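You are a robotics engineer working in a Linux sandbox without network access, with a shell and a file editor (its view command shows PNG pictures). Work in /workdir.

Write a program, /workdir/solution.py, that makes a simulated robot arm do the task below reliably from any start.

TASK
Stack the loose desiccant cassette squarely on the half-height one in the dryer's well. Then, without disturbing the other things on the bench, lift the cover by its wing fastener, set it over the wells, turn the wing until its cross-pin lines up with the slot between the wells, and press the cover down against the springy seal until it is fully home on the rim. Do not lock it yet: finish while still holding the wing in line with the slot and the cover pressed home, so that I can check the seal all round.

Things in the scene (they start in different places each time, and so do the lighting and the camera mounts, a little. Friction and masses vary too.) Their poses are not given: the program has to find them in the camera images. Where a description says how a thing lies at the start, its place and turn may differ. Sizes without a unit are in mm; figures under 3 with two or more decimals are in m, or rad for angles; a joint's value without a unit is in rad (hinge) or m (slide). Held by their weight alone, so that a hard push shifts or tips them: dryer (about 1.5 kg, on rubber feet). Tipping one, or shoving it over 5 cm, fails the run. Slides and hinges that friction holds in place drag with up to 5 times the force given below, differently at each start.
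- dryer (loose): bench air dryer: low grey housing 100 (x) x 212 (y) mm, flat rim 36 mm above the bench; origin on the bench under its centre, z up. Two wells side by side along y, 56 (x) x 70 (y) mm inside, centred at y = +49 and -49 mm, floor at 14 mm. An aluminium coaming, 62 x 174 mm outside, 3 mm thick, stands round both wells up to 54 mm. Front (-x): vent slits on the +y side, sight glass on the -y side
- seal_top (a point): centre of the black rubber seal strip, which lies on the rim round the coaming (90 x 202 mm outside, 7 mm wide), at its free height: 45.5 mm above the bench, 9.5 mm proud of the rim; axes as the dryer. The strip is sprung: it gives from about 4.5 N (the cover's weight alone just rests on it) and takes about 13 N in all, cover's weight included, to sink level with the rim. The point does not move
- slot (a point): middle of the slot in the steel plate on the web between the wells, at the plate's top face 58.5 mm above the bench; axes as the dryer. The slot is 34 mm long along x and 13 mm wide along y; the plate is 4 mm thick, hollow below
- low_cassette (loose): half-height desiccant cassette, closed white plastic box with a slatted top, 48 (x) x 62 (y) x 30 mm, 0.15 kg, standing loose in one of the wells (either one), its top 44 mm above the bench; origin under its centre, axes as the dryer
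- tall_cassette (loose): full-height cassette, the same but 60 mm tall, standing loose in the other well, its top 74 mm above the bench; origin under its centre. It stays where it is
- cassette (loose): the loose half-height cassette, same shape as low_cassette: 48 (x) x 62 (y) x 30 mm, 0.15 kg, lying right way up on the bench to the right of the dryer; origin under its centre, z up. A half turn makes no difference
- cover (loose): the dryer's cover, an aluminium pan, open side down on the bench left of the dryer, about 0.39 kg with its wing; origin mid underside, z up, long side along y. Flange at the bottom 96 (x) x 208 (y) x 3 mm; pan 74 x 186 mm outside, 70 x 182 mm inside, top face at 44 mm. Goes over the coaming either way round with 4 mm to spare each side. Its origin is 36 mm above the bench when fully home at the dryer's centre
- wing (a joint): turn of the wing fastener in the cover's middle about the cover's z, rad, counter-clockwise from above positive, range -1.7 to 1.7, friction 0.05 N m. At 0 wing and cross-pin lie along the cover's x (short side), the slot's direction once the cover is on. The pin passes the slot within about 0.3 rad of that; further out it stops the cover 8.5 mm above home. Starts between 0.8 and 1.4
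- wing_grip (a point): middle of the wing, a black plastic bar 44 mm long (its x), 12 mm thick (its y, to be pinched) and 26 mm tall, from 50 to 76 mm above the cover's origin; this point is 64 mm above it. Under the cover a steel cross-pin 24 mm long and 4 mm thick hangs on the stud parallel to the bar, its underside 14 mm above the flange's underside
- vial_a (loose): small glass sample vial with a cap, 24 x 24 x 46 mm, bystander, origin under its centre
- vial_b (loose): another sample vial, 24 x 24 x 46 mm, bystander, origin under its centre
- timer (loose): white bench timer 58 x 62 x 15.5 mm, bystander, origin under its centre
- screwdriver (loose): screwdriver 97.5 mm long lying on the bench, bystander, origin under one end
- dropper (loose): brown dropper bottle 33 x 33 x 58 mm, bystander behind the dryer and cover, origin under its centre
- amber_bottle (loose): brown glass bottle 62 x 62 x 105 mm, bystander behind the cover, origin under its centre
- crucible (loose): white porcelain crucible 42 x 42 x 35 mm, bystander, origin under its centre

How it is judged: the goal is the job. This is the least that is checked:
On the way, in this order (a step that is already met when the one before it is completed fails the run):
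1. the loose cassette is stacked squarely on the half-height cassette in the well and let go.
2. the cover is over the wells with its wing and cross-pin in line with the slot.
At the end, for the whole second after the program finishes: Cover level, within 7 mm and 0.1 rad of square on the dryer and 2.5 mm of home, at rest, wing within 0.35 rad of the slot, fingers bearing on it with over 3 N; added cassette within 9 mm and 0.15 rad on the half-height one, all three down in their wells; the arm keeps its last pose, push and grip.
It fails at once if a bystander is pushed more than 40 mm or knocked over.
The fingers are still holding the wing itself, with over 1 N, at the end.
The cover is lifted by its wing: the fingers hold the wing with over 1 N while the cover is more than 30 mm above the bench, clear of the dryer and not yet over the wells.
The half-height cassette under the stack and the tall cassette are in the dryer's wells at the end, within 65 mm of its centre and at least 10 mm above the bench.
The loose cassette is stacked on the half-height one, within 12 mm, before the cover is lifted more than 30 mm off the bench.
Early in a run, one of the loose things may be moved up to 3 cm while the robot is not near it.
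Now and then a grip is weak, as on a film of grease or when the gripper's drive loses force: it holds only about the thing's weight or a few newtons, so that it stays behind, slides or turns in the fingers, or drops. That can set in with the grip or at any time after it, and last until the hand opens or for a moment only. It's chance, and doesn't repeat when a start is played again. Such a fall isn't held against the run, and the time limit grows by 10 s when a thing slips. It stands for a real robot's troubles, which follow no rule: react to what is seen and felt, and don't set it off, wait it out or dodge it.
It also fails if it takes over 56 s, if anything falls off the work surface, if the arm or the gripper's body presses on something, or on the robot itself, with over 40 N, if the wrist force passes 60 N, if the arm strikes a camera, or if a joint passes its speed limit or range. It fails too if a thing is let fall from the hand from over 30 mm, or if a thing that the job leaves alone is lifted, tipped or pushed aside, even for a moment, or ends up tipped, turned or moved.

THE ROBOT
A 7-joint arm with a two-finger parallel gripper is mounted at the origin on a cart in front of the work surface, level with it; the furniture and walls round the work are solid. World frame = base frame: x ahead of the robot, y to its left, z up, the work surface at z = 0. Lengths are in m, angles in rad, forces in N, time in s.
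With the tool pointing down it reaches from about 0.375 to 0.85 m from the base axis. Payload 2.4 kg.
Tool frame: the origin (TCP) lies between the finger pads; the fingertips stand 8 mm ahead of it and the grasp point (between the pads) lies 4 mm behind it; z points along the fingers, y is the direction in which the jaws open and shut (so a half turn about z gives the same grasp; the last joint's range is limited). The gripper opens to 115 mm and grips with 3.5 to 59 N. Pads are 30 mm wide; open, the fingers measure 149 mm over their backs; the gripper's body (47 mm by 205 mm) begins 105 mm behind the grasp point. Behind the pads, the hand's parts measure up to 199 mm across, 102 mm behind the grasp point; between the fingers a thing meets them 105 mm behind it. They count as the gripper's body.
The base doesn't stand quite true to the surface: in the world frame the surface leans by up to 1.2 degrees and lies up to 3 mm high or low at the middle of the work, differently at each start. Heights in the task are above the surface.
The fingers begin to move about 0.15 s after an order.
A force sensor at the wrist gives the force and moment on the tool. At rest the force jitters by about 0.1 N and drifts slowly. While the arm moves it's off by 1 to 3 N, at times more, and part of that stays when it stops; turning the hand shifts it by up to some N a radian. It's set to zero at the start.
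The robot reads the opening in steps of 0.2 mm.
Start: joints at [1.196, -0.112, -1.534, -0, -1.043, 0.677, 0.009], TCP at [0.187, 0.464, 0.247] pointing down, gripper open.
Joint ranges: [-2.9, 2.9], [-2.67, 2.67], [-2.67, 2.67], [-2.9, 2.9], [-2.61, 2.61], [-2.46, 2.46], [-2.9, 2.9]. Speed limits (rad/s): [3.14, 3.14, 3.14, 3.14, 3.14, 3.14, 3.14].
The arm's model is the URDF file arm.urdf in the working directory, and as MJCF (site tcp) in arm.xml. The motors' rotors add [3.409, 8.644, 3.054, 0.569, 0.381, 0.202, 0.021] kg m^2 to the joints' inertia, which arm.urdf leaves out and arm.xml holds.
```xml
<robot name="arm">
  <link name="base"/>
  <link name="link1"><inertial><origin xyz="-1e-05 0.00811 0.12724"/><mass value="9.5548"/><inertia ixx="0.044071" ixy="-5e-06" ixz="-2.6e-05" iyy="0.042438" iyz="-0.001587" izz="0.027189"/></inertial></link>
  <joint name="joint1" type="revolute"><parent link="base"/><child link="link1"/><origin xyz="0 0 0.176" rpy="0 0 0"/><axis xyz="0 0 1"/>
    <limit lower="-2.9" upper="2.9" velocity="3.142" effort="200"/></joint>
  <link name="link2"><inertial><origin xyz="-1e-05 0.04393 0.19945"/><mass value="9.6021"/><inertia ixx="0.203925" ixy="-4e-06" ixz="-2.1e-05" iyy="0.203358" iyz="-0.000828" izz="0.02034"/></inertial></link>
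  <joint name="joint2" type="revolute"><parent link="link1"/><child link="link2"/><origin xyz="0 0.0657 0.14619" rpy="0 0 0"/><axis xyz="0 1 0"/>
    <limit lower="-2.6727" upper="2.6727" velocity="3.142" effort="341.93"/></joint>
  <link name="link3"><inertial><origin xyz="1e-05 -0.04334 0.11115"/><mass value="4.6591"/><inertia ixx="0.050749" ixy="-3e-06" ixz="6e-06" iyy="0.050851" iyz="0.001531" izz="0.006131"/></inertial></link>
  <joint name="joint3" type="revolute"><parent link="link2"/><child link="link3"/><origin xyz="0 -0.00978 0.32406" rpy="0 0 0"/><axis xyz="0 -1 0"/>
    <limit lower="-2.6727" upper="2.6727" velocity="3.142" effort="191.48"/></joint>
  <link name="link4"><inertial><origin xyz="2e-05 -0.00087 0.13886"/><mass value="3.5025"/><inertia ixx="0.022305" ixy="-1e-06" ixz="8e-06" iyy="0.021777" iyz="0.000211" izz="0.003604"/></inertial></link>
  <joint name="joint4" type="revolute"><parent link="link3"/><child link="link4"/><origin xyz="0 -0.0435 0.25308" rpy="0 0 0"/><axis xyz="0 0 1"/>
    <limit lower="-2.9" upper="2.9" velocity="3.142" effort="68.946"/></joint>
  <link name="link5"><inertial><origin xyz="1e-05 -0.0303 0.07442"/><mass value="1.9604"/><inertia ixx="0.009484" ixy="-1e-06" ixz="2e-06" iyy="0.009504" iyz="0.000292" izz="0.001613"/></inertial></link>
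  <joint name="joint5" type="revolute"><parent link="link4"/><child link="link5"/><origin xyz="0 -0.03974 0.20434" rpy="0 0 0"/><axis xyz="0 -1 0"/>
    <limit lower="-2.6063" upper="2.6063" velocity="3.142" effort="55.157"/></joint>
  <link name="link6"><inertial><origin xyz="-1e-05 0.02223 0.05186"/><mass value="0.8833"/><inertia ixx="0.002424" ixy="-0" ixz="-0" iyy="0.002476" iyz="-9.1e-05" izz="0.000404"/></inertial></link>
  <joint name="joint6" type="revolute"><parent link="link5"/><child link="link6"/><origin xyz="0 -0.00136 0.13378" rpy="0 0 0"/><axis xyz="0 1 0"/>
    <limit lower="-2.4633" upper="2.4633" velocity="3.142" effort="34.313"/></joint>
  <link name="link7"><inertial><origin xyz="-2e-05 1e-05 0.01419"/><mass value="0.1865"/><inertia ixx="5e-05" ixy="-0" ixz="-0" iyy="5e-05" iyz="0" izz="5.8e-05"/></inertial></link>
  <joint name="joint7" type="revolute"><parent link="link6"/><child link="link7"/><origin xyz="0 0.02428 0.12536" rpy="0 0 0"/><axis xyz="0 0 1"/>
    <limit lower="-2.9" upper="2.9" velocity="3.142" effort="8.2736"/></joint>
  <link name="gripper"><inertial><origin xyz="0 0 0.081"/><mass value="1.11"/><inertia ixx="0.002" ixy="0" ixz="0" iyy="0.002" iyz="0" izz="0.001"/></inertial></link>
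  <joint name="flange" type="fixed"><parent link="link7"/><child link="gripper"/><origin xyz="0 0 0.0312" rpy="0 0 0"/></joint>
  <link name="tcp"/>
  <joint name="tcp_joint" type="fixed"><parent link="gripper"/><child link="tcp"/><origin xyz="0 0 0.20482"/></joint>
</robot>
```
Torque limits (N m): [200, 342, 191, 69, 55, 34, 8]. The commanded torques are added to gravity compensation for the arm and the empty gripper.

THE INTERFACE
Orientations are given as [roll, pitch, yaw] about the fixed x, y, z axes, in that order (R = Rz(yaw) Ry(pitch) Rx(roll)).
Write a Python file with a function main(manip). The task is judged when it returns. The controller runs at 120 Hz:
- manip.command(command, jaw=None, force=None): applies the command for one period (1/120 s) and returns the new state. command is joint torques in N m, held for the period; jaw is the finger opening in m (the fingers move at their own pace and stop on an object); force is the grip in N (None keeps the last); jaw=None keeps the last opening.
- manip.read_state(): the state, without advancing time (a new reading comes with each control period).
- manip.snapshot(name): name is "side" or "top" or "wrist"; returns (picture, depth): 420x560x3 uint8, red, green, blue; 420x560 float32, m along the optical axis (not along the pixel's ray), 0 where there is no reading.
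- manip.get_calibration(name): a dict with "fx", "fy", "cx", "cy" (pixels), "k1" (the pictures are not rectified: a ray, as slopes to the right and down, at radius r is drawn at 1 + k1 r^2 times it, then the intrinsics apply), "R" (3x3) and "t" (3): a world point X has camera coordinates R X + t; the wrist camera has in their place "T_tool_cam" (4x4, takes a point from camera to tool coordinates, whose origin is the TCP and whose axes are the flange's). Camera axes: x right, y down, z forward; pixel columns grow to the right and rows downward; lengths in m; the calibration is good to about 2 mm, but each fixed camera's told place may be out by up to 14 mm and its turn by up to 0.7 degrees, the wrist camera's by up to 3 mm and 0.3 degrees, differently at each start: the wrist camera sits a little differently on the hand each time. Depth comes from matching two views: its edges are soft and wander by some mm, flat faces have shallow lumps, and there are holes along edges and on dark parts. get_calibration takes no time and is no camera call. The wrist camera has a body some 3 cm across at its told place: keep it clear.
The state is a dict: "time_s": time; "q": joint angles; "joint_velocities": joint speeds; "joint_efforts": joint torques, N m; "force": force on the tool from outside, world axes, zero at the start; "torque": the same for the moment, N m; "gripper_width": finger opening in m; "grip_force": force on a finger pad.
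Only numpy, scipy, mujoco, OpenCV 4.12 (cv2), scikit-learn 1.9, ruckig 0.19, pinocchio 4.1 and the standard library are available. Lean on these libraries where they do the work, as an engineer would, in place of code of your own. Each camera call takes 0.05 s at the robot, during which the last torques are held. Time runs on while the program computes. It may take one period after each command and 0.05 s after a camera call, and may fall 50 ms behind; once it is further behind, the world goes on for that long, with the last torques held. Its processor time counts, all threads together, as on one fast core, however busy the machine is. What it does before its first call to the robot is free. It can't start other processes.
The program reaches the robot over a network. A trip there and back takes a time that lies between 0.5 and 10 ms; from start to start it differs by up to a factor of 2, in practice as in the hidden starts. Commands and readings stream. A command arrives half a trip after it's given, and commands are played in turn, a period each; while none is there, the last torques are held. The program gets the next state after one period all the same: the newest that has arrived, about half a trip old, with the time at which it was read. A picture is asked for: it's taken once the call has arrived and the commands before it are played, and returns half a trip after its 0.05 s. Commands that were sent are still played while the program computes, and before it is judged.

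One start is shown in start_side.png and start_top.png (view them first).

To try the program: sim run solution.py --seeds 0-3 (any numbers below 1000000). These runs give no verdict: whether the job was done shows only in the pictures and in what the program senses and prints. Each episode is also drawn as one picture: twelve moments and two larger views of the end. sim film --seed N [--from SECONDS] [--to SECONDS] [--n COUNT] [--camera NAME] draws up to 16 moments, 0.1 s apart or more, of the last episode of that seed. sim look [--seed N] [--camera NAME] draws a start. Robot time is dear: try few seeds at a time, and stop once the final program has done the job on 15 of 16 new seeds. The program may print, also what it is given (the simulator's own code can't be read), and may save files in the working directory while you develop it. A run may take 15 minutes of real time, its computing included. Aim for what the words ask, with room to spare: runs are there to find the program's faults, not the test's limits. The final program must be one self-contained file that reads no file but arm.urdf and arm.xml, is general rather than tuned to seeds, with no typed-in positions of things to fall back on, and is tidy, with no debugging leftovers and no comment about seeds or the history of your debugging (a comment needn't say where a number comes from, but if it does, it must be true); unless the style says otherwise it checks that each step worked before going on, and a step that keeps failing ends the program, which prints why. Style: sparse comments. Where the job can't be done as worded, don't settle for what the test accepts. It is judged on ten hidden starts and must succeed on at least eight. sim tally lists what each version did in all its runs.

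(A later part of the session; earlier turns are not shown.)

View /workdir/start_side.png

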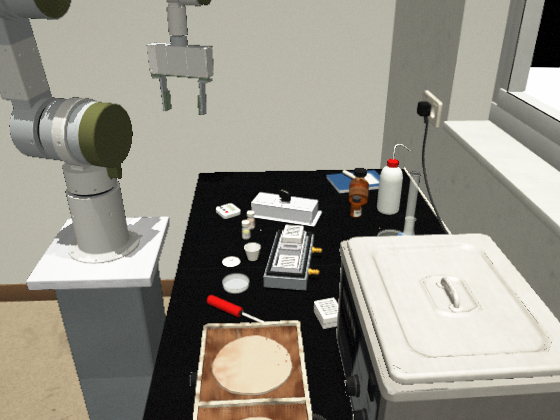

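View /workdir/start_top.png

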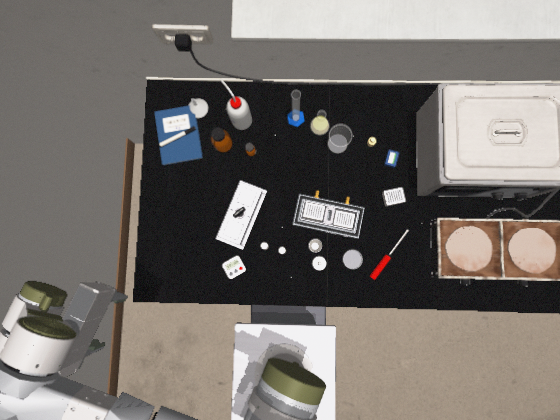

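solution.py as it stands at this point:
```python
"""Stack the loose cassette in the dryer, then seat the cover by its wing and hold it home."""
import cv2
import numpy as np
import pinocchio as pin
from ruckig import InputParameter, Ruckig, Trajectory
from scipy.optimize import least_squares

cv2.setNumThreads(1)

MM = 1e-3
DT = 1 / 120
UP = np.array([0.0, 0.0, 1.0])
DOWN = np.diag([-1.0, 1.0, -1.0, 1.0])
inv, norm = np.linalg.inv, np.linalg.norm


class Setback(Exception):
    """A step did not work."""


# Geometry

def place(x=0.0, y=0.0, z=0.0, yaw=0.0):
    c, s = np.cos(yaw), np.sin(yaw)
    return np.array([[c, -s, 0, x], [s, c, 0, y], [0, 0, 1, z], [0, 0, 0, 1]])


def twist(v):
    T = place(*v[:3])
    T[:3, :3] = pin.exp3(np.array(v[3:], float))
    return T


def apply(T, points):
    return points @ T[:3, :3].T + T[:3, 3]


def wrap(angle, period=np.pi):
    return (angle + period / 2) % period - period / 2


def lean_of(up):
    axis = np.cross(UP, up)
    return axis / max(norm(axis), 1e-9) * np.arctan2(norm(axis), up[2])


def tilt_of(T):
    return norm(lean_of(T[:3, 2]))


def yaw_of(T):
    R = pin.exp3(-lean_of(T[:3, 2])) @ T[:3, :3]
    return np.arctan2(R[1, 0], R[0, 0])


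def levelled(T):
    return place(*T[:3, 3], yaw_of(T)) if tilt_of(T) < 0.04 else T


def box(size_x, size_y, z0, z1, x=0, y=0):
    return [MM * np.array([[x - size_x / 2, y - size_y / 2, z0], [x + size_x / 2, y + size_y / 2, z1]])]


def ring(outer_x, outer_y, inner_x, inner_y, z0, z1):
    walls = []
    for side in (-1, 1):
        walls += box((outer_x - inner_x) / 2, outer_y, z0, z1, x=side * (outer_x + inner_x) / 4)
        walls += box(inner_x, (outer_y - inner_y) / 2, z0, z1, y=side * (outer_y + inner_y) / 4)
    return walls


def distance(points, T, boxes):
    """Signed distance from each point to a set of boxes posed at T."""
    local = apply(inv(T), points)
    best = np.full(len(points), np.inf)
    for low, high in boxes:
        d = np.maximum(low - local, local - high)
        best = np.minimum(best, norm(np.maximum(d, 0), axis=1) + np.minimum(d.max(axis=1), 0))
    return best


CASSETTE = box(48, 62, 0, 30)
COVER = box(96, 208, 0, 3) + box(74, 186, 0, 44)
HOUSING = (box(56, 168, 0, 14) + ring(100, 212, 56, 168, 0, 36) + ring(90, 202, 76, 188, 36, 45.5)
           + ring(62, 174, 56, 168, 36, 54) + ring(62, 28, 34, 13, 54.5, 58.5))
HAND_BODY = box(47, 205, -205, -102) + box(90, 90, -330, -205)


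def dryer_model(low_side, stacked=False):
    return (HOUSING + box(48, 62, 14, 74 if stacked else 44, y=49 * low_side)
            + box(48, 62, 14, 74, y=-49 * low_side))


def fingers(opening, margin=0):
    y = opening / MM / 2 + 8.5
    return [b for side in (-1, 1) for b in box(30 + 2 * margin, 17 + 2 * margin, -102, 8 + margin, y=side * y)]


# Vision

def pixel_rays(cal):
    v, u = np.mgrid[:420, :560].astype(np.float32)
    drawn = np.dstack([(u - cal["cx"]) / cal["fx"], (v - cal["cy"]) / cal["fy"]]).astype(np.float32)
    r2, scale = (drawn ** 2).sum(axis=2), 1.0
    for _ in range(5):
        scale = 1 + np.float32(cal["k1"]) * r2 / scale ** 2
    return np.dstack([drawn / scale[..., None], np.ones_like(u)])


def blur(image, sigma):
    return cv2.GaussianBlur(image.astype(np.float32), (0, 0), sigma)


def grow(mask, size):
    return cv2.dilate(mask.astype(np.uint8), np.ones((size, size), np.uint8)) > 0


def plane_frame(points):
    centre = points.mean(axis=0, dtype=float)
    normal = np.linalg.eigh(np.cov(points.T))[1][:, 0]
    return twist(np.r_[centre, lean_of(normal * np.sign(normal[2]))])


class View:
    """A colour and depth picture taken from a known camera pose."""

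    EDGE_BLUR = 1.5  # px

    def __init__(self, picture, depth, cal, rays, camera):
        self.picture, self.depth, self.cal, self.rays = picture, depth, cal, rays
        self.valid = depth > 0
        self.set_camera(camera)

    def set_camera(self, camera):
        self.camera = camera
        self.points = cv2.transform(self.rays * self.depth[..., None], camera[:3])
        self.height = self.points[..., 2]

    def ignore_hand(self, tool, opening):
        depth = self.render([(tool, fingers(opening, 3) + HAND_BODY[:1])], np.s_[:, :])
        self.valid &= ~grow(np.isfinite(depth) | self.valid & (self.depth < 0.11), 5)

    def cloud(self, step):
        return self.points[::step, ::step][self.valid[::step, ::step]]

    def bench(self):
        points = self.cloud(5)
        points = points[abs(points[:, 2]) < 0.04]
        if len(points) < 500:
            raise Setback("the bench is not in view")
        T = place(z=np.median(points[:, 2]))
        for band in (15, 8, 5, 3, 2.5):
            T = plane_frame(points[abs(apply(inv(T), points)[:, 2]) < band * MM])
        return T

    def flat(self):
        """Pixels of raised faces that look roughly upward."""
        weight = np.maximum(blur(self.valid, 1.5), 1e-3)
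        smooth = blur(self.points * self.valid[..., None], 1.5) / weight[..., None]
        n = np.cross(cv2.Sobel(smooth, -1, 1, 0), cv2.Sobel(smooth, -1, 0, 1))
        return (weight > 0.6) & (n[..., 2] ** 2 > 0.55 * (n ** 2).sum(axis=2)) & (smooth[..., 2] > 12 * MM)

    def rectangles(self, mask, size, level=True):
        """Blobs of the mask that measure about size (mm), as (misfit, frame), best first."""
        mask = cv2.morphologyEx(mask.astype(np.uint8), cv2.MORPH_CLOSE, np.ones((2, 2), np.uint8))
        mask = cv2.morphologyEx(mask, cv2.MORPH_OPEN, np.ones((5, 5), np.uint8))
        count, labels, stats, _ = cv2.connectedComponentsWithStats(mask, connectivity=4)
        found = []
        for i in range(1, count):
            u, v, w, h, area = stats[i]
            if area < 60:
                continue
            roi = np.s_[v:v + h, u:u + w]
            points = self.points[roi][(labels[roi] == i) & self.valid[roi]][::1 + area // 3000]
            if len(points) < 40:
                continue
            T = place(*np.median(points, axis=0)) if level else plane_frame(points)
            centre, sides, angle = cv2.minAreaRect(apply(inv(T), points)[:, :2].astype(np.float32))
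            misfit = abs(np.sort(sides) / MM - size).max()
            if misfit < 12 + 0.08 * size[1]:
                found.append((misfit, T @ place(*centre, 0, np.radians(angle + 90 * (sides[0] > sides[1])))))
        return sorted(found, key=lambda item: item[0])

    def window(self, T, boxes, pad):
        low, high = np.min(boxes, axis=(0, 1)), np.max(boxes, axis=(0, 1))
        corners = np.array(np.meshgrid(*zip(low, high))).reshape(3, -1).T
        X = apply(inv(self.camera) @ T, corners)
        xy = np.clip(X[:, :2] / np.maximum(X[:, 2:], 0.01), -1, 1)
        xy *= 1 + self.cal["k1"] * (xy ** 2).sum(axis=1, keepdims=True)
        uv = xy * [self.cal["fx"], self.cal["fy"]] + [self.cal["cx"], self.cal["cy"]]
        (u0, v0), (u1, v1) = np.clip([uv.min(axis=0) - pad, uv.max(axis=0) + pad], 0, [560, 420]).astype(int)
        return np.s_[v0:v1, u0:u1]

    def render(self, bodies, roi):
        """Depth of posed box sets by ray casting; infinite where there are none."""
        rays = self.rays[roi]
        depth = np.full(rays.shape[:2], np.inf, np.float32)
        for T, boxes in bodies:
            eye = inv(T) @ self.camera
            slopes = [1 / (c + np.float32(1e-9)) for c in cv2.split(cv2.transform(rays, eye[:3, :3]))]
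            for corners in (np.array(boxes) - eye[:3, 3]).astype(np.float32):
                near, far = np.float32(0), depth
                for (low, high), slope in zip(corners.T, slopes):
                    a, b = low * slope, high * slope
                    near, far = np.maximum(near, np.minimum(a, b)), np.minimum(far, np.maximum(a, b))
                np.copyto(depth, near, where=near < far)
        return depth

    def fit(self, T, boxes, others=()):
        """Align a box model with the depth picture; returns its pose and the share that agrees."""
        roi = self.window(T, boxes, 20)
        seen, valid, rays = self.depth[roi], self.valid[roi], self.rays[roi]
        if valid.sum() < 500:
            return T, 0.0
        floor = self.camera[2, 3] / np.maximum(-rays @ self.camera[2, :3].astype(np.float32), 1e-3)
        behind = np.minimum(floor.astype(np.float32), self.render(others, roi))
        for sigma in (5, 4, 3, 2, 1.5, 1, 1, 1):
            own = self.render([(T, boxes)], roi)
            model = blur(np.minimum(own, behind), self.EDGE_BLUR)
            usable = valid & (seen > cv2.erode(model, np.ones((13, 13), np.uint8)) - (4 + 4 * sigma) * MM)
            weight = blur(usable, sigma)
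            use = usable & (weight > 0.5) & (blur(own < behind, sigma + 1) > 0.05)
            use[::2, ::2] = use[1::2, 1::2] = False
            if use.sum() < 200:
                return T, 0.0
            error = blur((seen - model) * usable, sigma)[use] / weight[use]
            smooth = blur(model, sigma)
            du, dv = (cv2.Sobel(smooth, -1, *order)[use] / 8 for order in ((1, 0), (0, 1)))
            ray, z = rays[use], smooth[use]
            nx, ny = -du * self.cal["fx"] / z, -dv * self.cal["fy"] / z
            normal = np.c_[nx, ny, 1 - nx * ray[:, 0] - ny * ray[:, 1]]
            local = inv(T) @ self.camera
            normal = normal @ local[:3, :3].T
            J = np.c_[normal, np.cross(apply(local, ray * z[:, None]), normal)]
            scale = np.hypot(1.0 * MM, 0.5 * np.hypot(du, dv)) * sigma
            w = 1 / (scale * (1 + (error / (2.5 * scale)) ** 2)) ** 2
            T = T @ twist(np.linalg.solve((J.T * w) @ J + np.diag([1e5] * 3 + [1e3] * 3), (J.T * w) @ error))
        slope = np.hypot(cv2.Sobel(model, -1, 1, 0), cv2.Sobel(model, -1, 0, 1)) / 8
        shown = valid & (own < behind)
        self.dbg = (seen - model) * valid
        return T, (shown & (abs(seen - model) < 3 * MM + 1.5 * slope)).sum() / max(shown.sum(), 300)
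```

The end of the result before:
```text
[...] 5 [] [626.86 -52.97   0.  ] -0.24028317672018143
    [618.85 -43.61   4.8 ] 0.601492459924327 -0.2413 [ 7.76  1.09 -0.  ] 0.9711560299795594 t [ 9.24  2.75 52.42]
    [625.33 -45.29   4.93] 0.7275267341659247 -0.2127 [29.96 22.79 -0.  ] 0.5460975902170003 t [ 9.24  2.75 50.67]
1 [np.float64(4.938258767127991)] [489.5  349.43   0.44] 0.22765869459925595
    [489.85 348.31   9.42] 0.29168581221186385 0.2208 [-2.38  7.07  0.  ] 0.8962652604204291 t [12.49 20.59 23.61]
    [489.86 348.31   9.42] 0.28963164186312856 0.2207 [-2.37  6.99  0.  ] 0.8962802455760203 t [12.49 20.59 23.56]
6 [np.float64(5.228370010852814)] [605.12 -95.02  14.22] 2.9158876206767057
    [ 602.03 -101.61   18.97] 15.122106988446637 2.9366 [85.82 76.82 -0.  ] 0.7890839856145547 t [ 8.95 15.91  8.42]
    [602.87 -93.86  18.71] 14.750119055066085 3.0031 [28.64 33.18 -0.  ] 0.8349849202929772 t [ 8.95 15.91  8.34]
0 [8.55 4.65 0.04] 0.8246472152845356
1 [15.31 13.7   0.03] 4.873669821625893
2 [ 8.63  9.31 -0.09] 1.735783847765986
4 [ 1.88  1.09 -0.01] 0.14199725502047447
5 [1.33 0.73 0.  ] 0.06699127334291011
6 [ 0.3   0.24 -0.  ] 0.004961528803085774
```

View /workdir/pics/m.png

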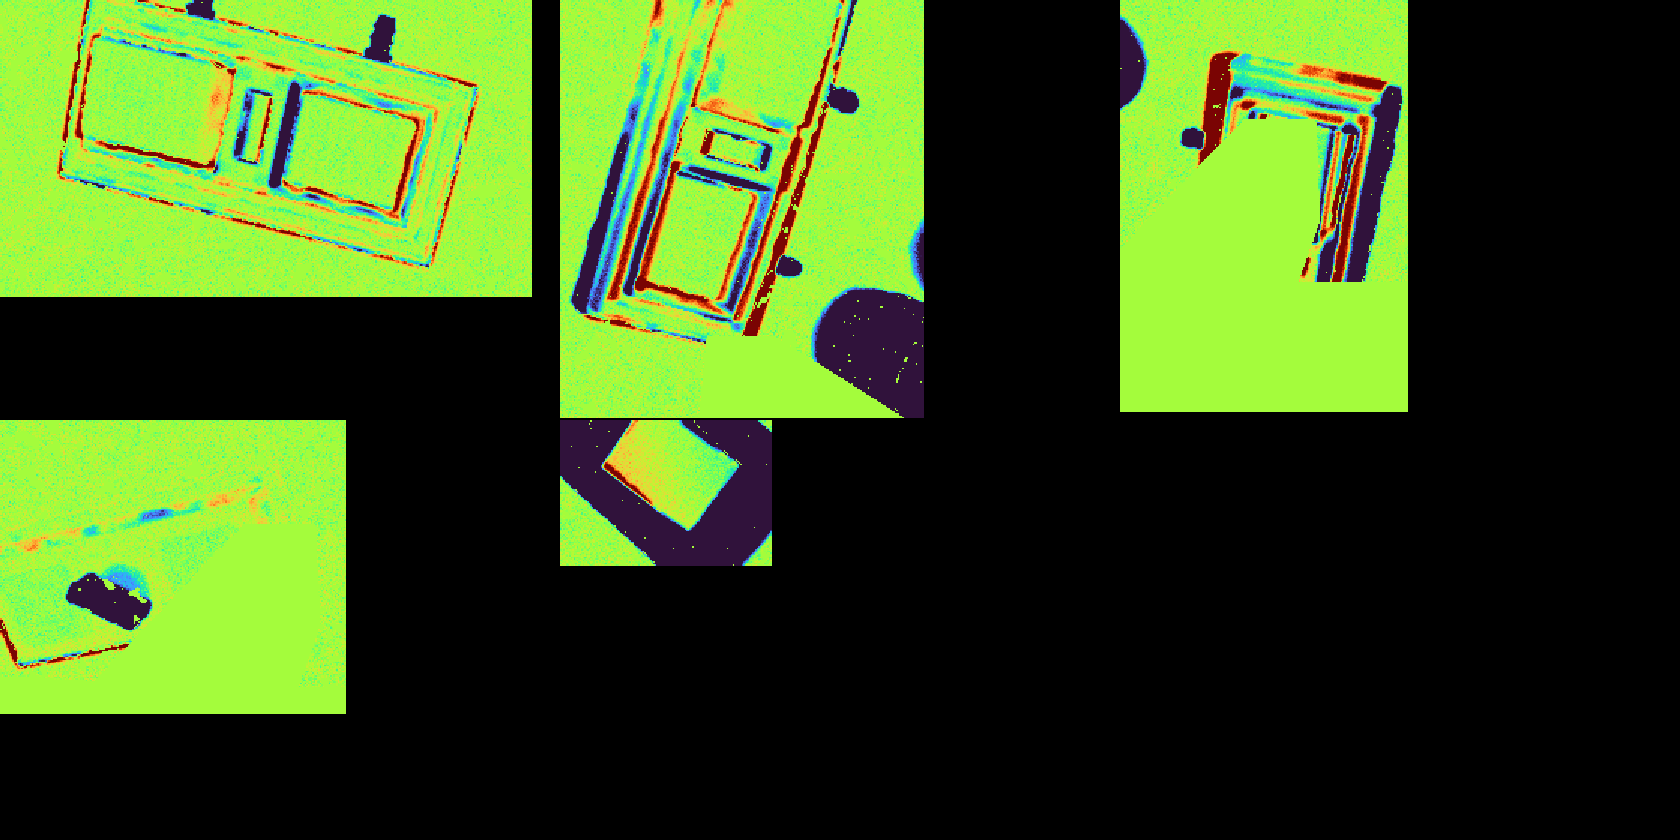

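```bash
cd /workdir; python - <<'E'
s=open('solution.py').read()
s=s.replace("ring(62, 174, 56, 168, 36, 54) + ring(62, 28, 34, 13, 54.5, 58.5))","ring(62, 174, 56, 168, 36, 54) + ring(62, 28, 34, 13, 54.5, 58.5)\n           + box(56, 3, 14, 55, y=12.5) + box(56, 3, 14, 55, y=-12.5))")
s=s.replace("HAND_BODY = box(47, 205, -205, -102) + box(90, 90, -330, -205)","HAND_BODY = box(47, 205, -400, -102) + box(95, 95, -400, -190) + box(45, 60, -400, -165, x=-70, y=15)")
s=s.replace("HAND_BODY[:1])], np.s_[:, :])","box(47, 205, -150, -102))], np.s_[:, :])")
s=s.replace("        for sigma in (5, 4, 3, 2, 1.5, 1, 1, 1):\n","        levels = [5, 2.5, 1.2]\n        for _ in range(14):\n            sigma = levels[0]\n")
s=s.replace("""            T = T @ twist(np.linalg.solve((J.T * w) @ J + np.diag([1e5] * 3 + [1e3] * 3), (J.T * w) @ error))
""","""            step = np.linalg.solve((J.T * w) @ J + np.diag([1e5] * 3 + [1e3] * 3), (J.T * w) @ error)
            T = T @ twist(step)
            if norm(step[:3]) + 0.05 * norm(step[3:]) < 0.15 * MM * sigma:
                levels.pop(0)
                if not levels:
                    break
""")
s=s.replace("        self.dbg = (seen - model) * valid\n","")
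s+='''

# Arm

def to_matrix(pose):
    """A tool pose is (x, y, z, yaw, lean about x, lean about y) in the bench frame."""
    return twist([*pose[:3], pose[4], pose[5], 0]) @ place(yaw=pose[3]) @ DOWN


def to_pose(T):
    upright = T @ DOWN
    bearing = np.arctan2(T[1, 3], T[0, 3])
    return np.r_[T[:3, 3], bearing + wrap(yaw_of(upright) - bearing, 2 * np.pi), lean_of(upright[:3, 2])[:2]]


def reachable(pose):
    return abs(pose[3] - np.arctan2(pose[1], pose[0])) < 2.72 and 0.33 < norm(pose[:2]) < 0.85


def raised(pose, height):
    return pose + [0, 0, height, 0, 0, 0]


def line(start, goal):
    return lambda s: start + s * (goal - start)


def curve(start, goal, side, rise, delay):
    """A line bowed sideways and upward; a positive delay puts the turn late, a negative one early."""
    across = np.cross(UP, goal[:3] - start[:3])
    bow = np.r_[side * across / max(norm(across), 0.1) + rise * UP, 0, 0, 0]
    bow[3] = -delay * (goal[3] - start[3]) / 4
    return lambda s: start + s * (goal - start) + 4 * s * (1 - s) * bow


class Arm:
    """Computed-torque control of the tool pose, with friction feed-forward."""

    KP, KD, KI = 450.0, 36.0, 2000.0
    LAG = 1.2 * DT
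    ROTORS = np.array([3.409, 8.644, 3.054, 0.569, 0.381, 0.202, 0.021])
    TORQUE_LIMIT = np.array([200, 342, 191, 69, 55, 34, 8.0])
    DRY_FRICTION = np.array([7.0, 12.0, 7.0, 1.8, 1.5, 1.1, 0.26])
    VISCOUS_FRICTION = np.array([4.5, 9.0, 7.0, 1.0, 1.0, 0.7, 0.22])

    def __init__(self, manip):
        self.model = pin.buildModelFromUrdf("arm.urdf")
        self.model.gravity.setZero()
        self.data = self.model.createData()
        self.tcp = self.model.getFrameId("tcp")
        self.manip = manip
        self.state = manip.read_state()
        self.posture = np.array(self.state["q"])
        self.bench = np.eye(4)
        self.jaw, self.grip, self.push = self.width, 20.0, 0.0
        self.forces = deque([np.zeros(3)], maxlen=12)
        self.halt()

    @property
    def width(self):
        return self.state["gripper_width"]

    def force(self, samples=12):
        return np.mean(list(self.forces)[-samples:], axis=0)

    def forward(self, q):
        pin.framesForwardKinematics(self.model, self.data, q)
        return self.data.oMf[self.tcp].homogeneous

    def jacobian(self, q):
        return pin.computeFrameJacobian(self.model, self.data, q, self.tcp, pin.LOCAL_WORLD_ALIGNED)

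    def tool(self):
        return inv(self.bench) @ self.forward(np.array(self.state["q"]))

    def halt(self):
        self.q, self.dq, self.integral = np.array(self.state["q"]), np.zeros(7), np.zeros(7)
        self.pose = to_pose(self.tool())

    def solve(self, pose):
        goal, q = self.bench @ to_matrix(pose), self.q
        drift = 6 * norm(pose[:3] - self.pose[:3]) * (self.posture - q) * [0, 1, 1, 1, 1, 1, 0]
        for _ in range(2):
            T, J = self.forward(q), self.jacobian(q)
            error = np.r_[goal[:3, 3] - T[:3, 3], pin.log3(goal[:3, :3] @ T[:3, :3].T)]
            q = q + drift + J.T @ np.linalg.solve(J @ J.T + 1e-5 * np.eye(6), error - J @ drift)
            drift = np.zeros(7)
        return q

    def send(self, torque):
        torque = torque - self.push * self.jacobian(self.q)[2]
        self.state = self.manip.command(np.clip(torque, -self.TORQUE_LIMIT, self.TORQUE_LIMIT), self.jaw, self.grip)
        self.forces.append(np.array(self.state["force"]))

    def tick(self, pose=None):
        q = self.q
        if pose is not None:
            q, self.pose = self.solve(pose), pose
        dq = (q - self.q) / DT
        ddq = np.clip((dq - self.dq) / DT, -15, 15)
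        error = self.q - self.LAG * self.dq - self.state["q"]
        rate_error = self.dq - self.LAG * ddq - self.state["joint_velocities"]
        M = np.triu(pin.crba(self.model, self.data, q))
        M = M + np.triu(M, 1).T + np.diag(self.ROTORS)
        limit = self.DRY_FRICTION * [1, 1, 1, 1, 1, 1, 3]
        self.integral = np.clip(self.integral + DT * (self.KI * M @ error - self.integral), -limit, limit)
        torque = M @ (ddq + self.KP * error + self.KD * rate_error) + self.integral
        torque += pin.nonLinearEffects(self.model, self.data, q, dq)
        torque += self.DRY_FRICTION * np.tanh((dq + 5 * error) / 0.01) + self.VISCOUS_FRICTION * dq
        self.q, self.dq = q, dq
        self.send(torque)

    def wait(self, seconds):
        for _ in range(round(seconds / DT)):
            self.tick()

    def rest(self):
        """Stand still on joint friction, so that a pause in the commands moves nothing."""
        for i in range(40):
            self.tick()
            if i > 8 and abs(self.state["joint_velocities"]).max() < 0.005:
                break
        for _ in range(3):
            self.send(np.zeros(7))

    def follow(self, path, speed=0.55, accel=1.6, limit=25.0, watch=None):
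        """Run along path(0..1); returns False if a force change above the limit stopped the arm."""
        steps = np.diff([path(s) for s in np.linspace(0, 1, 9)], axis=0) * 8
        length, angle = (max(norm(part, axis=1).max(), 1e-4) for part in (steps[:, :3], steps[:, 3:]))
        plan, profile = InputParameter(1), Trajectory(1)
        plan.target_position = [1.0]
        plan.max_velocity = [min(speed / length, 1.9 / angle)]
        plan.max_acceleration = [min(accel / length, 4 * accel / angle)]
        plan.max_jerk = [8 * plan.max_acceleration[0]]
        Ruckig(1).calculate(plan, profile)
        tare = self.force()
        for t in np.arange(DT, profile.duration + DT, DT):
            self.tick(path(profile.at_time(min(t, profile.duration))[0][0]))
            if watch:
                watch()
            if norm(self.force(3) - tare) > limit:
                self.halt()
                return False
        return True

    def move(self, goal, **options):
        return self.follow(line(self.pose, goal), **options)

    def set_jaw(self, opening):
        self.jaw = opening
        self.wait(0.2)
        for _ in range(150):
            before = self.width
            self.wait(0.05)
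            if abs(self.width - before) < 0.3 * MM:
                break


# The job

class Thing:
    """Something to pick up: its model, top face (mm), height, last known pose and pose in the hand."""

    def __init__(self, name, boxes, face, height):
        self.name, self.boxes, self.face, self.height = name, boxes, face, height * MM
        self.pose = self.in_hand = self.width = None


class Job:
    LOOK_HEIGHT, SEARCH_HEIGHT = 0.155, 0.275
    CARRY_HEIGHT = 92 * MM
    STACK_LEVEL, SEAL_LEVEL, HOME_LEVEL = 44 * MM, 45.5 * MM, 36 * MM
    CASSETTE_GRASP, WING_GRASP = 23 * MM, 61 * MM  # TCP above the thing's origin
    PRESS = 19.0

    def __init__(self, manip):
        self.manip = manip
        self.arm = Arm(manip)
        self.cal = manip.get_calibration("wrist")
        self.mount = np.array(self.cal["T_tool_cam"])
        self.cassette = Thing("cassette", CASSETTE, (48, 62), 30)
        self.cover = Thing("cover", COVER, (74, 186), 44)
        self.dryer = self.low_side = self.held = self.rays = self.clutter = None
        self.stacked = False

    def run(self):
        for step in (self.survey, self.calibrate, self.stack_cassette, self.seat_cover):
            for attempts_left in (3, 2, 1, 0):
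                try:
                    step()
                    break
                except Setback as setback:
                    print(f"{self.arm.state['time_s']:.1f} s, {step.__name__}: {setback}")
                    self.let_go()
                    if not attempts_left:
                        print(f"Stopped: {step.__name__} keeps failing.")
                        return
        print("Cover home, wing in line with the slot; holding.")

    # Seeing

    def survey(self):
        """Rough poses and a map of the clutter from the top camera."""
        self.arm.rest()
        cal = self.manip.get_calibration("top")
        camera = np.eye(4)
        camera[:3, :3], camera[:3, 3] = cal["R"], cal["t"]
        view = View(self.manip.snapshot("top")[1], cal, pixel_rays(cal), inv(camera))
        self.rays = pixel_rays(self.cal)
        x, y = view.points[..., 0], view.points[..., 1]
        view.valid &= (x > 0.25) & (x < 1.0) & (abs(y) < 0.65)
        self.set_bench(view)
        h = view.height

        def find(name, level, size, top):
            blobs = view.rectangles(view.valid & (h > level * MM), size)
            blobs = [T for T in blobs if abs(T[2, 3] - top * MM) < 8 * MM]
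            if not blobs:
                raise Setback(f"the top camera does not show the {name}")
            return place(*blobs[0][:2, 3], 0, wrap(yaw_of(blobs[0])))

        self.dryer = find("dryer", 27, (100, 212), 45)
        self.cover.pose = find("cover", 30, self.cover.face, 44)
        self.cassette.pose = find("cassette", 21, self.cassette.face, 29)
        points = view.cloud(2)
        keep = (points[:, 2] > 9 * MM) & (points[:, 2] < 0.3)
        keep &= norm(points[:, :2] - self.arm.pose[:2], axis=1) > 0.14
        for T, size in ((self.dryer, (100, 212)), (self.cover.pose, (96, 208)), (self.cassette.pose, (48, 62))):
            keep &= distance(points, T, box(*size, 0, 90)) > 9 * MM
        self.clutter = columns(points[keep])

    def set_bench(self, view):
        """Make the bench seen in this view the plane z = 0 of all poses."""
        plane = view.bench()
        change = plane @ place(*inv(plane)[:2, 3])
        view.set_camera(inv(change) @ view.camera)
        self.arm.bench = self.arm.bench @ change
        self.arm.halt()

    def snap(self):
        self.arm.rest()
        tool = self.arm.tool()
        view = View(self.manip.snapshot("wrist")[1], self.cal, self.rays, tool @ self.mount)
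        view.ignore_hand(tool, self.arm.width)
        return view

    def look_at(self, T, yaws, height):
        """Bring the wrist camera over T at the first of the yaws that leaves the hand clear."""
        for z in (height, self.SEARCH_HEIGHT):
            for yaw in yaws:
                pose = to_pose(place(*T[:2, 3], z, yaw) @ place(-55 * MM, -10 * MM) @ DOWN)
                if reachable(pose) and self.intrusion(pose, self.clutter) == 0:
                    self.travel(pose)
                    return self.snap()
        raise Setback("there is no clear place to look from")

    def dryer_body(self):
        return self.dryer, dryer_model(self.low_side, self.stacked)

    def fit_dryer(self, view):
        for T in view.rectangles(view.valid & (view.height > 28 * MM), (100, 212)) + [self.dryer]:
            T = place(*T[:2, 3], 0, yaw_of(self.dryer) + wrap(yaw_of(T) - yaw_of(self.dryer)))
            if self.low_side is None:
                local = apply(inv(T), view.cloud(2))
                tall = local[(local[:, 2] > 66 * MM) & (abs(local[:, :2]) < [0.03, 0.09]).all(axis=1)]
                if len(tall) < 100:
                    continue
                self.low_side = -np.sign(np.median(tall[:, 1]))
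            T, agreement = view.fit(T, self.dryer_body()[1])
            if agreement > 0.8:
                return T
        raise Setback("the dryer is not where it was")

    def look_at_dryer(self):
        view = self.look_at(self.dryer, [yaw_of(self.dryer)], self.LOOK_HEIGHT + 0.02)
        self.dryer = flat_on_bench(self.fit_dryer(view))
        return view

    def calibrate(self):
        """Correct the wrist camera's mount so that two views of the dryer, far apart in turn, agree."""
        rough, sightings = self.dryer, []
        bearing = np.arctan2(rough[1, 3], rough[0, 3])
        for yaw in (bearing + 2.6, yaw_of(rough)):
            view = self.look_at(self.dryer, [yaw], self.LOOK_HEIGHT + 0.04)
            self.dryer = self.fit_dryer(view)
            eye = inv(view.camera)
            sightings.append((view.camera, eye @ self.dryer[:, 3], eye @ view.bench()[:, 2]))

        def mismatch(x):
            (p0, n0), (p1, n1) = [(camera @ twist(x) @ p, camera @ twist(x) @ n) for camera, p, n in sightings]
            return np.r_[(p0 - p1) / (0.3 * MM), (n0 - n1) / 0.001, x[:3] / (2.5 * MM), x[3:] / 0.004]

        correction = least_squares(mismatch, np.zeros(6), x_scale=1e-3).x
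        if norm(correction[:3]) > 6 * MM:
            raise Setback("the two views of the dryer disagree")
        self.mount = self.mount @ twist(correction)
        view.set_camera(view.camera @ twist(correction))
        self.set_bench(view)
        self.dryer = flat_on_bench(view.camera @ eye @ self.dryer)
        shift = self.dryer[:3, 3] - rough[:3, 3]
        if norm(shift) < 25 * MM:
            self.clutter += shift
            for thing in (self.cassette, self.cover):
                thing.pose = place(*shift) @ thing.pose

    def detect(self, view, thing):
        residents = apply(self.dryer, MM * np.array([[0, 49 * self.low_side, 44], [0, -49 * self.low_side, 74]]))
        for face in view.rectangles(view.flat(), thing.face, level=False):
            if norm(residents - face[:3, 3], axis=1).min() > 12 * MM:
                T, agreement = view.fit(face @ place(z=-thing.height), thing.boxes, [self.dryer_body()])
                if agreement > 0.8:
                    thing.pose = levelled(T)
                    return True
        return False

    def locate(self, thing, yaws):
        """Measure the thing from close by, after a wider look if it is not where expected."""
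        for search in (False, True):
            if search and not self.detect(self.look_at(thing.pose, yaws(), self.SEARCH_HEIGHT), thing):
                break
            view = self.look_at(thing.pose, yaws(), self.LOOK_HEIGHT + np.clip(thing.pose[2, 3], 0, 0.05))
            if self.detect(view, thing):
                return view
        raise Setback(f"the {thing.name} is not to be seen right way up")

    def wing_angle(self, view):
        roi = view.window(self.cover.pose, box(60, 60, 44, 76), 0)
        eye = inv(self.cover.pose) @ view.camera
        rays, depth = view.rays[roi] @ eye[:3, :3].T, view.depth[roi]
        on_wing = (depth == 0) | (eye[2, 3] + rays[..., 2] * depth > 66 * MM)
        spots = (eye[:3, 3] + rays * ((74 * MM - eye[2, 3]) / rays[..., 2:]))[on_wing]
        spots = spots[:, 0] + 1j * spots[:, 1]
        moment = (spots[abs(spots) < 25 * MM] ** 2).sum()
        if abs(moment) < 100 * (10 * MM) ** 2:
            raise Setback("the wing is not to be seen")
        return np.angle(moment) / 2

    # Moving among the clutter

    def intrusion(self, pose, points):
        """How deep the points reach into the margins kept round the hand."""
        points = points[(points[:, 2] > pose[2] - 0.04) & (norm(points[:, :2] - pose[:2], axis=1) < 0.17)]
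        if not len(points):
            return 0.0
        T = to_matrix(pose)
        low_points = points[:, 2] < 0.1
        return max(0.0, 18 * MM - distance(points, T, HAND_BODY).min(),
                   (np.where(low_points, 4 * MM, 18 * MM) - distance(points, T, fingers(self.arm.jaw))).max())

    def hazard(self, pose):
        """Cost of passing a pose: the hand or its load hitting clutter, or the load hanging over any."""
        cost = 1e3 * self.intrusion(pose, self.clutter) + 100 * (not reachable(pose))
        if self.held:
            T = to_matrix(pose) @ self.held.in_hand
            local = apply(inv(T), self.clutter)
            under = local[(abs(local[:, :2]) < self.held.boxes[0][1, :2] + 12 * MM).all(axis=1)]
            if len(under):
                cost += 0.01 * min(len(under), 10) + 1e3 * max(0, under[:, 2].max() + 18 * MM)
        return cost

    def travel(self, goal):
        self.arm.rest()
        best, best_cost = None, np.inf
        for rise, side, delay in product((0, 0.03, 0.1), (0, 0.04, -0.04, 0.08, -0.08), (0, 1, -1)):
            path = curve(self.arm.pose, goal, side, rise, delay)
            cost = 6 * rise + 2 * abs(side) + 0.1 * abs(delay)
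            for s in np.linspace(0.08, 0.92, 9):
                if cost >= best_cost:
                    break
                cost += self.hazard(path(s))
            if cost < best_cost:
                best, best_cost = path, cost
        self.go(best, **(dict(speed=0.4, accel=1.0) if self.held else {}))

    def go(self, path, **options):
        if not self.arm.follow(path, watch=self.track, **options):
            raise Setback("the hand met something on its way")
        if self.held and not self.gripping():
            raise Setback(f"the {self.held.name} slipped out of the fingers")

    # Handling

    def gripping(self):
        return abs(self.arm.width - self.held.width) < 4 * MM

    def track(self):
        if self.held and self.gripping():
            self.held.pose = to_matrix(self.arm.pose) @ self.held.in_hand

    def surroundings(self, view, thing):
        points = view.cloud(3)
        points = points[(points[:, 2] > 6 * MM) & (norm(points[:, :2] - thing.pose[:2, 3], axis=1) < 0.16)]
        points = points[distance(points, thing.pose, box(*thing.face, -20, thing.height / MM + 40)) > 6 * MM]
        return np.vstack([points, self.clutter[self.clutter[:, 2] > 0.1]])

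    def take(self, thing, grasp, width, force):
        arm = self.arm
        hover = to_pose(to_matrix(grasp) @ place(z=-40 * MM))
        self.travel(hover)
        self.go(line(arm.pose, grasp), speed=0.1, limit=9.0)
        arm.grip = force
        arm.set_jaw(0.0)
        arm.wait(0.1)
        if abs(arm.width - width) > 4 * MM:
            raise Setback(f"the fingers closed to {arm.width / MM:.0f} mm and missed the {thing.name}")
        thing.width, thing.in_hand = arm.width, inv(arm.tool()) @ thing.pose
        self.held = thing

    def sight_held(self):
        """Measure the held thing in the hand; returns the view and how far the thing has shifted."""
        thing, view = self.held, self.snap()
        tool = self.arm.tool()
        if not self.gripping():
            raise Setback(f"the {thing.name} slipped out of the fingers")
        for sag in (0, 10 * MM):
            T, agreement = view.fit(place(z=-sag) @ tool @ thing.in_hand, thing.boxes, [self.dryer_body()])
            if agreement > 0.7:
                change = inv(tool @ thing.in_hand) @ T
                thing.pose, thing.in_hand = T, inv(tool) @ T
                return view, abs(change[2, 3]) + 0.03 * tilt_of(change)
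        raise Setback(f"the {thing.name} has shifted in the fingers")

    def check_grip(self):
        _, slip = self.sight_held()
        if slip > 3 * MM or self.arm.state["grip_force"] < 0.5 * self.arm.grip:
            raise Setback(f"the grip on the {self.held.name} is weak")

    def holding_at(self, T):
        """Tool pose that puts the held thing at T or its half turn, whichever needs less turning."""
        poses = [to_pose(T @ place(yaw=turn) @ inv(self.held.in_hand)) for turn in (0, np.pi)]
        return min(poses, key=lambda p: 10 * (not reachable(p)) + abs(p[3] - self.arm.pose[3]))

    def carry_over(self, target):
        arm, thing = self.arm, self.held
        self.go(line(arm.pose, raised(arm.pose, 12 * MM)), accel=1.0)
        self.check_grip()
        height = max(self.CARRY_HEIGHT, thing.pose[2, 3] + 20 * MM)
        self.go(line(arm.pose, raised(arm.pose, height - thing.pose[2, 3])), accel=1.0)
        self.travel(self.holding_at(place(z=self.CARRY_HEIGHT - target[2, 3]) @ target))

    def set_down(self, target, force):
        """Lower the held thing into its seat; returns how far above the target it stopped."""
        arm = self.arm
        goal = self.holding_at(target)
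        self.go(line(arm.pose, np.r_[goal[:2], arm.pose[2], goal[3:]]))
        self.go(line(arm.pose, raised(goal, 15 * MM)), speed=0.12, accel=1.0, limit=10.0)
        arm.wait(0.15)
        arm.move(raised(goal, -5 * MM), speed=0.022, accel=0.3, limit=force, watch=self.track)
        return arm.pose[2] - goal[2]

    def let_go(self):
        """Put down whatever is still in the fingers, open them and back away."""
        arm, thing = self.arm, self.held
        if arm.push:
            arm.push = 0.0
            arm.move(raised(arm.pose, 9 * MM), speed=0.04, limit=np.inf)
        elif thing and self.gripping() and not arm.touching:
            arm.wait(0.15)
            arm.move(raised(arm.pose, -thing.pose[2, 3] - 4 * MM), speed=0.04, accel=0.4, limit=5.0, watch=self.track)
        self.held = None
        if thing or arm.jaw == 0:
            arm.set_jaw((thing.width if thing else arm.width) + 14 * MM)
        if arm.pose[2] < 0.125:
            arm.move(to_pose(arm.tool() @ place(z=arm.pose[2] - 0.125)), limit=np.inf)

    # The cassette

    def stack_pose(self):
        return self.dryer @ place(0, 49 * MM * self.low_side, self.STACK_LEVEL)

    def cassette_grasps(self, points):
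        """Grasps as (intrusion, pose, width), best first; across the short side leaves most room in the well."""
        options = []
        for quarter in range(4):
            width = (62, 48)[quarter % 2] * MM
            self.arm.jaw = width + 16 * MM
            pose = to_pose(self.cassette.pose @ place(z=self.CASSETTE_GRASP, yaw=quarter * np.pi / 2) @ DOWN)
            if reachable(pose):
                depth = self.intrusion(pose, points)
                options.append((depth / MM + 3 * (quarter % 2 == 0) + 0.3 * abs(pose[3] - self.arm.pose[3]),
                                depth, pose, width))
        if not options:
            raise Setback("the cassette is out of reach")
        options.sort(key=lambda option: option[0])
        self.arm.jaw = options[0][3] + 16 * MM
        return [option[1:] for option in options]

    def is_stacked(self):
        off = inv(self.stack_pose()) @ self.cassette.pose
        return (norm(off[:2, 3]) < 6 * MM and abs(off[2, 3]) < 3 * MM
                and tilt_of(off) < 0.06 and abs(wrap(yaw_of(off))) < 0.1)

    def stack_cassette(self):
        thing = self.cassette
        view = self.locate(thing, lambda: [pose[3] for _, pose, _ in self.cassette_grasps(self.clutter)])
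        if not self.is_stacked():
            depth, grasp, width = self.cassette_grasps(self.surroundings(view, thing))[0]
            if depth > 16 * MM:
                raise Setback("there is no room for the hand at the cassette")
            self.take(thing, grasp, width, 30.0)
            self.carry_over(self.stack_pose())
            view, _ = self.sight_held()
            T, agreement = view.fit(*self.dryer_body(), [(thing.pose, thing.boxes)])
            if agreement < 0.85 or norm((T - self.dryer)[:2, 3]) > 2 * MM:
                self.look_at_dryer()
                self.travel(self.holding_at(place(z=self.CARRY_HEIGHT - self.STACK_LEVEL) @ self.stack_pose()))
                self.sight_held()
            self.set_down(self.stack_pose(), 4.0)
            self.let_go()
        view = self.look_at(self.dryer, [yaw_of(self.dryer)], self.LOOK_HEIGHT + 0.02)
        if not (self.detect(view, thing) and self.is_stacked()):
            raise Setback("the cassette does not sit squarely on the half-height one")
        self.stacked = True
        self.dryer = flat_on_bench(self.fit_dryer(view))

    # The cover

    def cover_offset(self):
        """The cover's sideways miss, height, tilt and turn relative to the dryer."""
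        off = inv(self.dryer) @ self.cover.pose
        return norm(off[:2, 3]), off[2, 3], tilt_of(off), abs(wrap(yaw_of(off)))

    def cover_is_on(self):
        miss, height, tilt, turn = self.cover_offset()
        return miss < 6 * MM and height < self.SEAL_LEVEL + 3.5 * MM and tilt < 0.05 and turn < 0.08

    def seat_cover(self):
        arm, thing = self.arm, self.cover
        arm.jaw = 36 * MM
        square = yaw_of(self.dryer)
        view = self.locate(thing, lambda: square + wrap(yaw_of(thing.pose) - square) + np.array([0, np.pi]))
        wing = wrap(self.wing_angle(view) - 0.55) + 0.55
        grasps = [to_pose(thing.pose @ place(z=self.WING_GRASP, yaw=wing + turn) @ DOWN) for turn in (0, np.pi)]
        grasp = min(grasps, key=lambda p: 10 * (not reachable(p)) + abs(p[3] - square - wing))
        if not reachable(grasp) or self.intrusion(grasp, self.surroundings(view, thing)) > 16 * MM:
            raise Setback("there is no room for the hand at the wing")
        self.take(thing, grasp, 12 * MM, 50.0)
        if not self.cover_is_on():
            seat = self.dryer @ place(z=self.SEAL_LEVEL)
            self.carry_over(seat)
            self.sight_held()
            if self.set_down(seat, 7.0) > 4 * MM:
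                raise Setback("the cover caught on the way down")
            arm.move(raised(arm.pose, 1.0 * MM))
        self.turn_wing()
        self.press_home()

    def turn_wing(self):
        """Turn a little past the slot and back, which also squares a cover that was dragged along."""
        arm, thing = self.arm, self.cover
        bar = inv(thing.pose) @ arm.tool() @ DOWN
        angle = wrap(yaw_of(bar) - 0.55) + 0.55 + wrap(yaw_of(thing.pose) - yaw_of(self.dryer))
        axis, tool, cover = thing.pose, to_matrix(arm.pose), thing.pose
        for turn in (-angle - 0.04, -angle):
            goal = to_pose(axis @ place(yaw=turn) @ inv(axis) @ tool)
            if not reachable(goal) or not arm.move(goal, accel=0.8, limit=20.0):
                raise Setback("the wing does not turn into line")
            arm.wait(0.15)
        thing.in_hand = inv(arm.tool()) @ cover

    def press_home(self):
        arm = self.arm
        tare = arm.force()
        stopped = not arm.move(raised(arm.pose, -16 * MM), speed=0.015, accel=0.3, limit=self.PRESS)
        arm.push = self.PRESS
        arm.wait(0.2)
        self.check_grip()
        arm.wait(0.1)
        _, height, _, _ = self.cover_offset()
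        wing = wrap(yaw_of(inv(self.cover.pose) @ arm.tool() @ DOWN))
        push = (arm.force() - tare)[2]
        if not (stopped and self.cover_is_on() and height < self.HOME_LEVEL + 2 * MM and push > 12):
            raise Setback(f"the cover is {(height - self.HOME_LEVEL) / MM:.1f} mm above home under {push:.0f} N")
        if abs(wing) > 0.2 or not self.gripping():
            raise Setback("the wing is not held in line with the slot")


def main(manip):
    Job(manip).run()
'''
s=s.replace('import cv2\nimport numpy','from collections import deque\nfrom itertools import product\n\nimport cv2\nimport numpy',1)
s=s.replace('''    """A colour and depth picture taken''','''    """A depth picture taken''').replace("def __init__(self, picture, depth, cal, rays, camera):\n        self.picture, self.depth, self.cal, self.rays = picture, depth, cal, rays","def __init__(self, depth, cal, rays, camera):\n        self.depth, self.cal, self.rays = depth, cal, rays")
s=s.replace("as (misfit, frame), best first.","as frames with y along them, best first.").replace("return sorted(found, key=lambda item: item[0])","return [T for _, T in sorted(found, key=lambda item: item[0])]")
s=s.replace('''def box(size_x''','''def flat_on_bench(T):
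    centre = apply(T, 45 * MM * UP)
    return place(*centre[:2], 0, yaw_of(T))


def columns(points):
    """The highest point in each 8 mm square."""
    points = points[np.argsort(-points[:, 2])].astype(float)
    cells = np.floor(points[:, :2] / (8 * MM)) @ [1000, 1]
    return points[np.unique(cells, return_index=True)[1]]


def box(size_x''',1)
s=s.replace("""        self.forces = deque([np.zeros(3)], maxlen=12)
""","""        self.forces = deque([np.zeros(3)], maxlen=12)
        self.touching = False
""").replace("""        tare = self.force()
        for t in""","""        tare, self.touching = self.force(), False
        for t in""").replace("""                self.halt()
                return False""","""                self.halt()
                self.touching = True
                return False""")
open('solution.py','w').write(s)
E
cat > dev_tail.py <<'E'

import pickle,time,os,sys
np.set_printoptions(linewidth=220,suppress=True,precision=1)
LOG=[];VIEWS=[];J=[None]
def now(): return J[0].arm.state['time_s']
_send=Arm.send
def send(self,tau):
    _send(self,tau); s=self.state
    LOG.append(np.r_[s['time_s'],self.q,s['q'],s['joint_velocities'],tau,self.pose,s['force'],s['gripper_width'],s['grip_force'],s['torque']])
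Arm.send=send
def fmt(T): return f"{T[:3,3]*1e3} yaw {yaw_of(T):.3f} tilt {tilt_of(T):.3f}"
_fit=View.fit
def fit(self,T0,boxes,others=()):
    t=time.process_time();T,a=_fit(self,T0,boxes,others)
    if VERB: print(f"   {now():.1f} fit {({1:'cas',2:'cov'}).get(len(boxes),'dry')} {fmt(T)} agr {a:.2f} d {(T-T0)[:3,3]*1e3} {(time.process_time()-t)*1e3:.0f}ms")
    return T,a
View.fit=fit
def wrapm(n,post=None):
    f=getattr(Job,n)
    def g(self,*a,**k):
        t=now(); r=f(self,*a,**k)
        if VERB or post: print(f"{t:.1f}-{now():.1f} {n}", post(self,r) if post else '')
        return r
    setattr(Job,n,g)
VERB=not os.path.exists('quiet')
for n in ('survey','stack_cassette','turn_wing','let_go'): wrapm(n)
wrapm('calibrate',lambda s,r:(inv(np.array(s.cal['T_tool_cam']))@s.mount)[:3,3]*1e3)
wrapm('take',lambda s,r:f"w {s.arm.width*1e3:.1f} f {s.arm.state['grip_force']:.1f} yaw {s.arm.pose[3]:.2f}")
wrapm('sight_held',lambda s,r:f"slip {r[1]*1e3:.1f} {s.held.in_hand[:3,3]*1e3} f {s.arm.state['grip_force']:.1f}")
wrapm('set_down',lambda s,r:f"{r*1e3:.1f}")
def off(s,r):
    o=inv(s.stack_pose())@s.cassette.pose; return f"{r} {fmt(o)}"
wrapm('is_stacked',lambda s,r:off(s,r) if r else '')
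wrapm('press_home',lambda s,r:f"{fmt(inv(s.dryer)@s.cover.pose)} wing {wrap(yaw_of(inv(s.cover.pose)@s.arm.tool()@DOWN)):.3f} F {s.arm.force()}")
class Spy:
    def __init__(s,m): s.m=m
    def __getattr__(s,n): return getattr(s.m,n)
    def snapshot(s,n):
        r=s.m.snapshot(n); j=J[0]; VIEWS.append(dict(t=now(),n=n,im=r[0],dep=r[1],tool=j.arm.tool(),mount=j.mount,w=j.arm.width,cal=s.m.get_calibration(n),dryer=j.dryer,low=j.low_side,cas=j.cassette.pose,cov=j.cover.pose)); return r
def main(manip):
    j=J[0]=Job(Spy(manip))
    try: j.run()
    finally:
        name=f"data/r{time.time_ns()%10**13//10**5}.pkl"; print(name)
        pickle.dump((VIEWS,np.array(LOG),j.clutter),open(name,'wb'))
E
cat > dev.sh <<'E'
cat solution.py dev_tail.py > dev.py; sim run dev.py --seeds $1
E
sh dev.sh 0
```

```text
seed 0: ran (28.58 s, 0.53 s of it while the program computed)
  peaks (forces smoothed over 0.04 s; joint_speed as a share of its limit): {'wrist_N': 36.06, 'joint_speed': 0.87}
  printed:
    0.0-0.1 survey 
       2.3 fit dry [621.3 -48.5  -3.2] yaw -0.239 tilt 0.006 agr 0.98 d [-3.4 -1.  -3.2] 76ms
       4.5 fit dry [616.4 -46.2  -3.1] yaw -0.240 tilt 0.003 agr 0.97 d [ 3.6  1.9 -3.1] 64ms
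    0.1-4.5 calibrate [-1.5 -2.5 -0.6]
       6.1 fit cas [ 415.4 -368.    -0.1] yaw 2.518 tilt 0.009 agr 1.00 d [-0.6  1.3 -0.1] 12ms
    6.1-6.1 is_stacked 
    6.1-8.0 take w 47.9 f 30.0 yaw 0.95
       8.6 fit cas [ 416.4 -368.9   10.6] yaw 2.517 tilt 0.005 agr 0.97 d [-0.3  0.1 -0.4] 20ms
    8.4-8.6 sight_held slip 0.6 [-0.5  0.6 24.1] f 30.0
       10.9 fit cas [607.3 -94.3  92. ] yaw 2.906 tilt 0.019 agr 0.96 d [ 0.1  0.3 -0. ] 16ms
    10.8-10.9 sight_held slip 0.6 [-0.8  0.5 24.1] f 30.0
       10.9 fit dry [618.8 -47.   -0.1] yaw -0.241 tilt 0.002 agr 0.98 d [-0.3 -0.1 -0.1] 44ms
    10.9-12.7 set_down 0.4
    12.7-13.7 let_go 
       15.2 fit cas [607.8 -94.1  44.1] yaw 2.906 tilt 0.021 agr 1.00 d [ 0.8  0.7 -0.1] 16ms
    15.2-15.2 is_stacked True [0.2 0.5 0.1] yaw -3.137 tilt 0.000
       15.2 fit dry [618.9 -46.8   0.1] yaw -0.239 tilt 0.006 agr 0.98 d [2.5 5.6 0.1] 52ms
    4.5-15.2 stack_cassette 
       16.8 fit cov [492.7 349.4   0.1] yaw 0.224 tilt 0.003 agr 0.94 d [ 0.4  1.  -0.1] 24ms
    16.8-19.0 take w 11.9 f 50.0 yaw 1.09
       19.6 fit cov [494.7 350.9  11.3] yaw 0.220 tilt 0.003 agr 0.99 d [ 0.1  0.1 -0.3] 51ms
    19.4-19.6 sight_held slip 0.4 [ 0.1 -0.3 61.9] f 50.0
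       22.2 fit cov [619.1 -46.1  92. ] yaw -0.238 tilt 0.003 agr 0.99 d [ 0.1  0.1 -0. ] 44ms
    22.1-22.2 sight_held slip 0.1 [-0.1 -0.3 61.9] f 50.0
    22.2-23.9 set_down -1.1
    24.1-26.0 turn_wing 
       27.1 fit cov [619.  -47.2  36.1] yaw -0.215 tilt 0.002 agr 0.98 d [-0.2 -0.4  2.4] 40ms
    27.0-27.1 sight_held slip 2.5 [ 0.  -0.2 61.7] f 50.0
    26.0-27.3 press_home [-0.1 -0.4 36.1] yaw 0.024 tilt 0.002 wing -0.028 F [ 2.  -3.4 21.8]
    Cover home, wing in line with the slot; holding.
    data/r35620749.pkl
seed 0 drawn, picture: /workdir/pics/film_6_0.png
1 run
```

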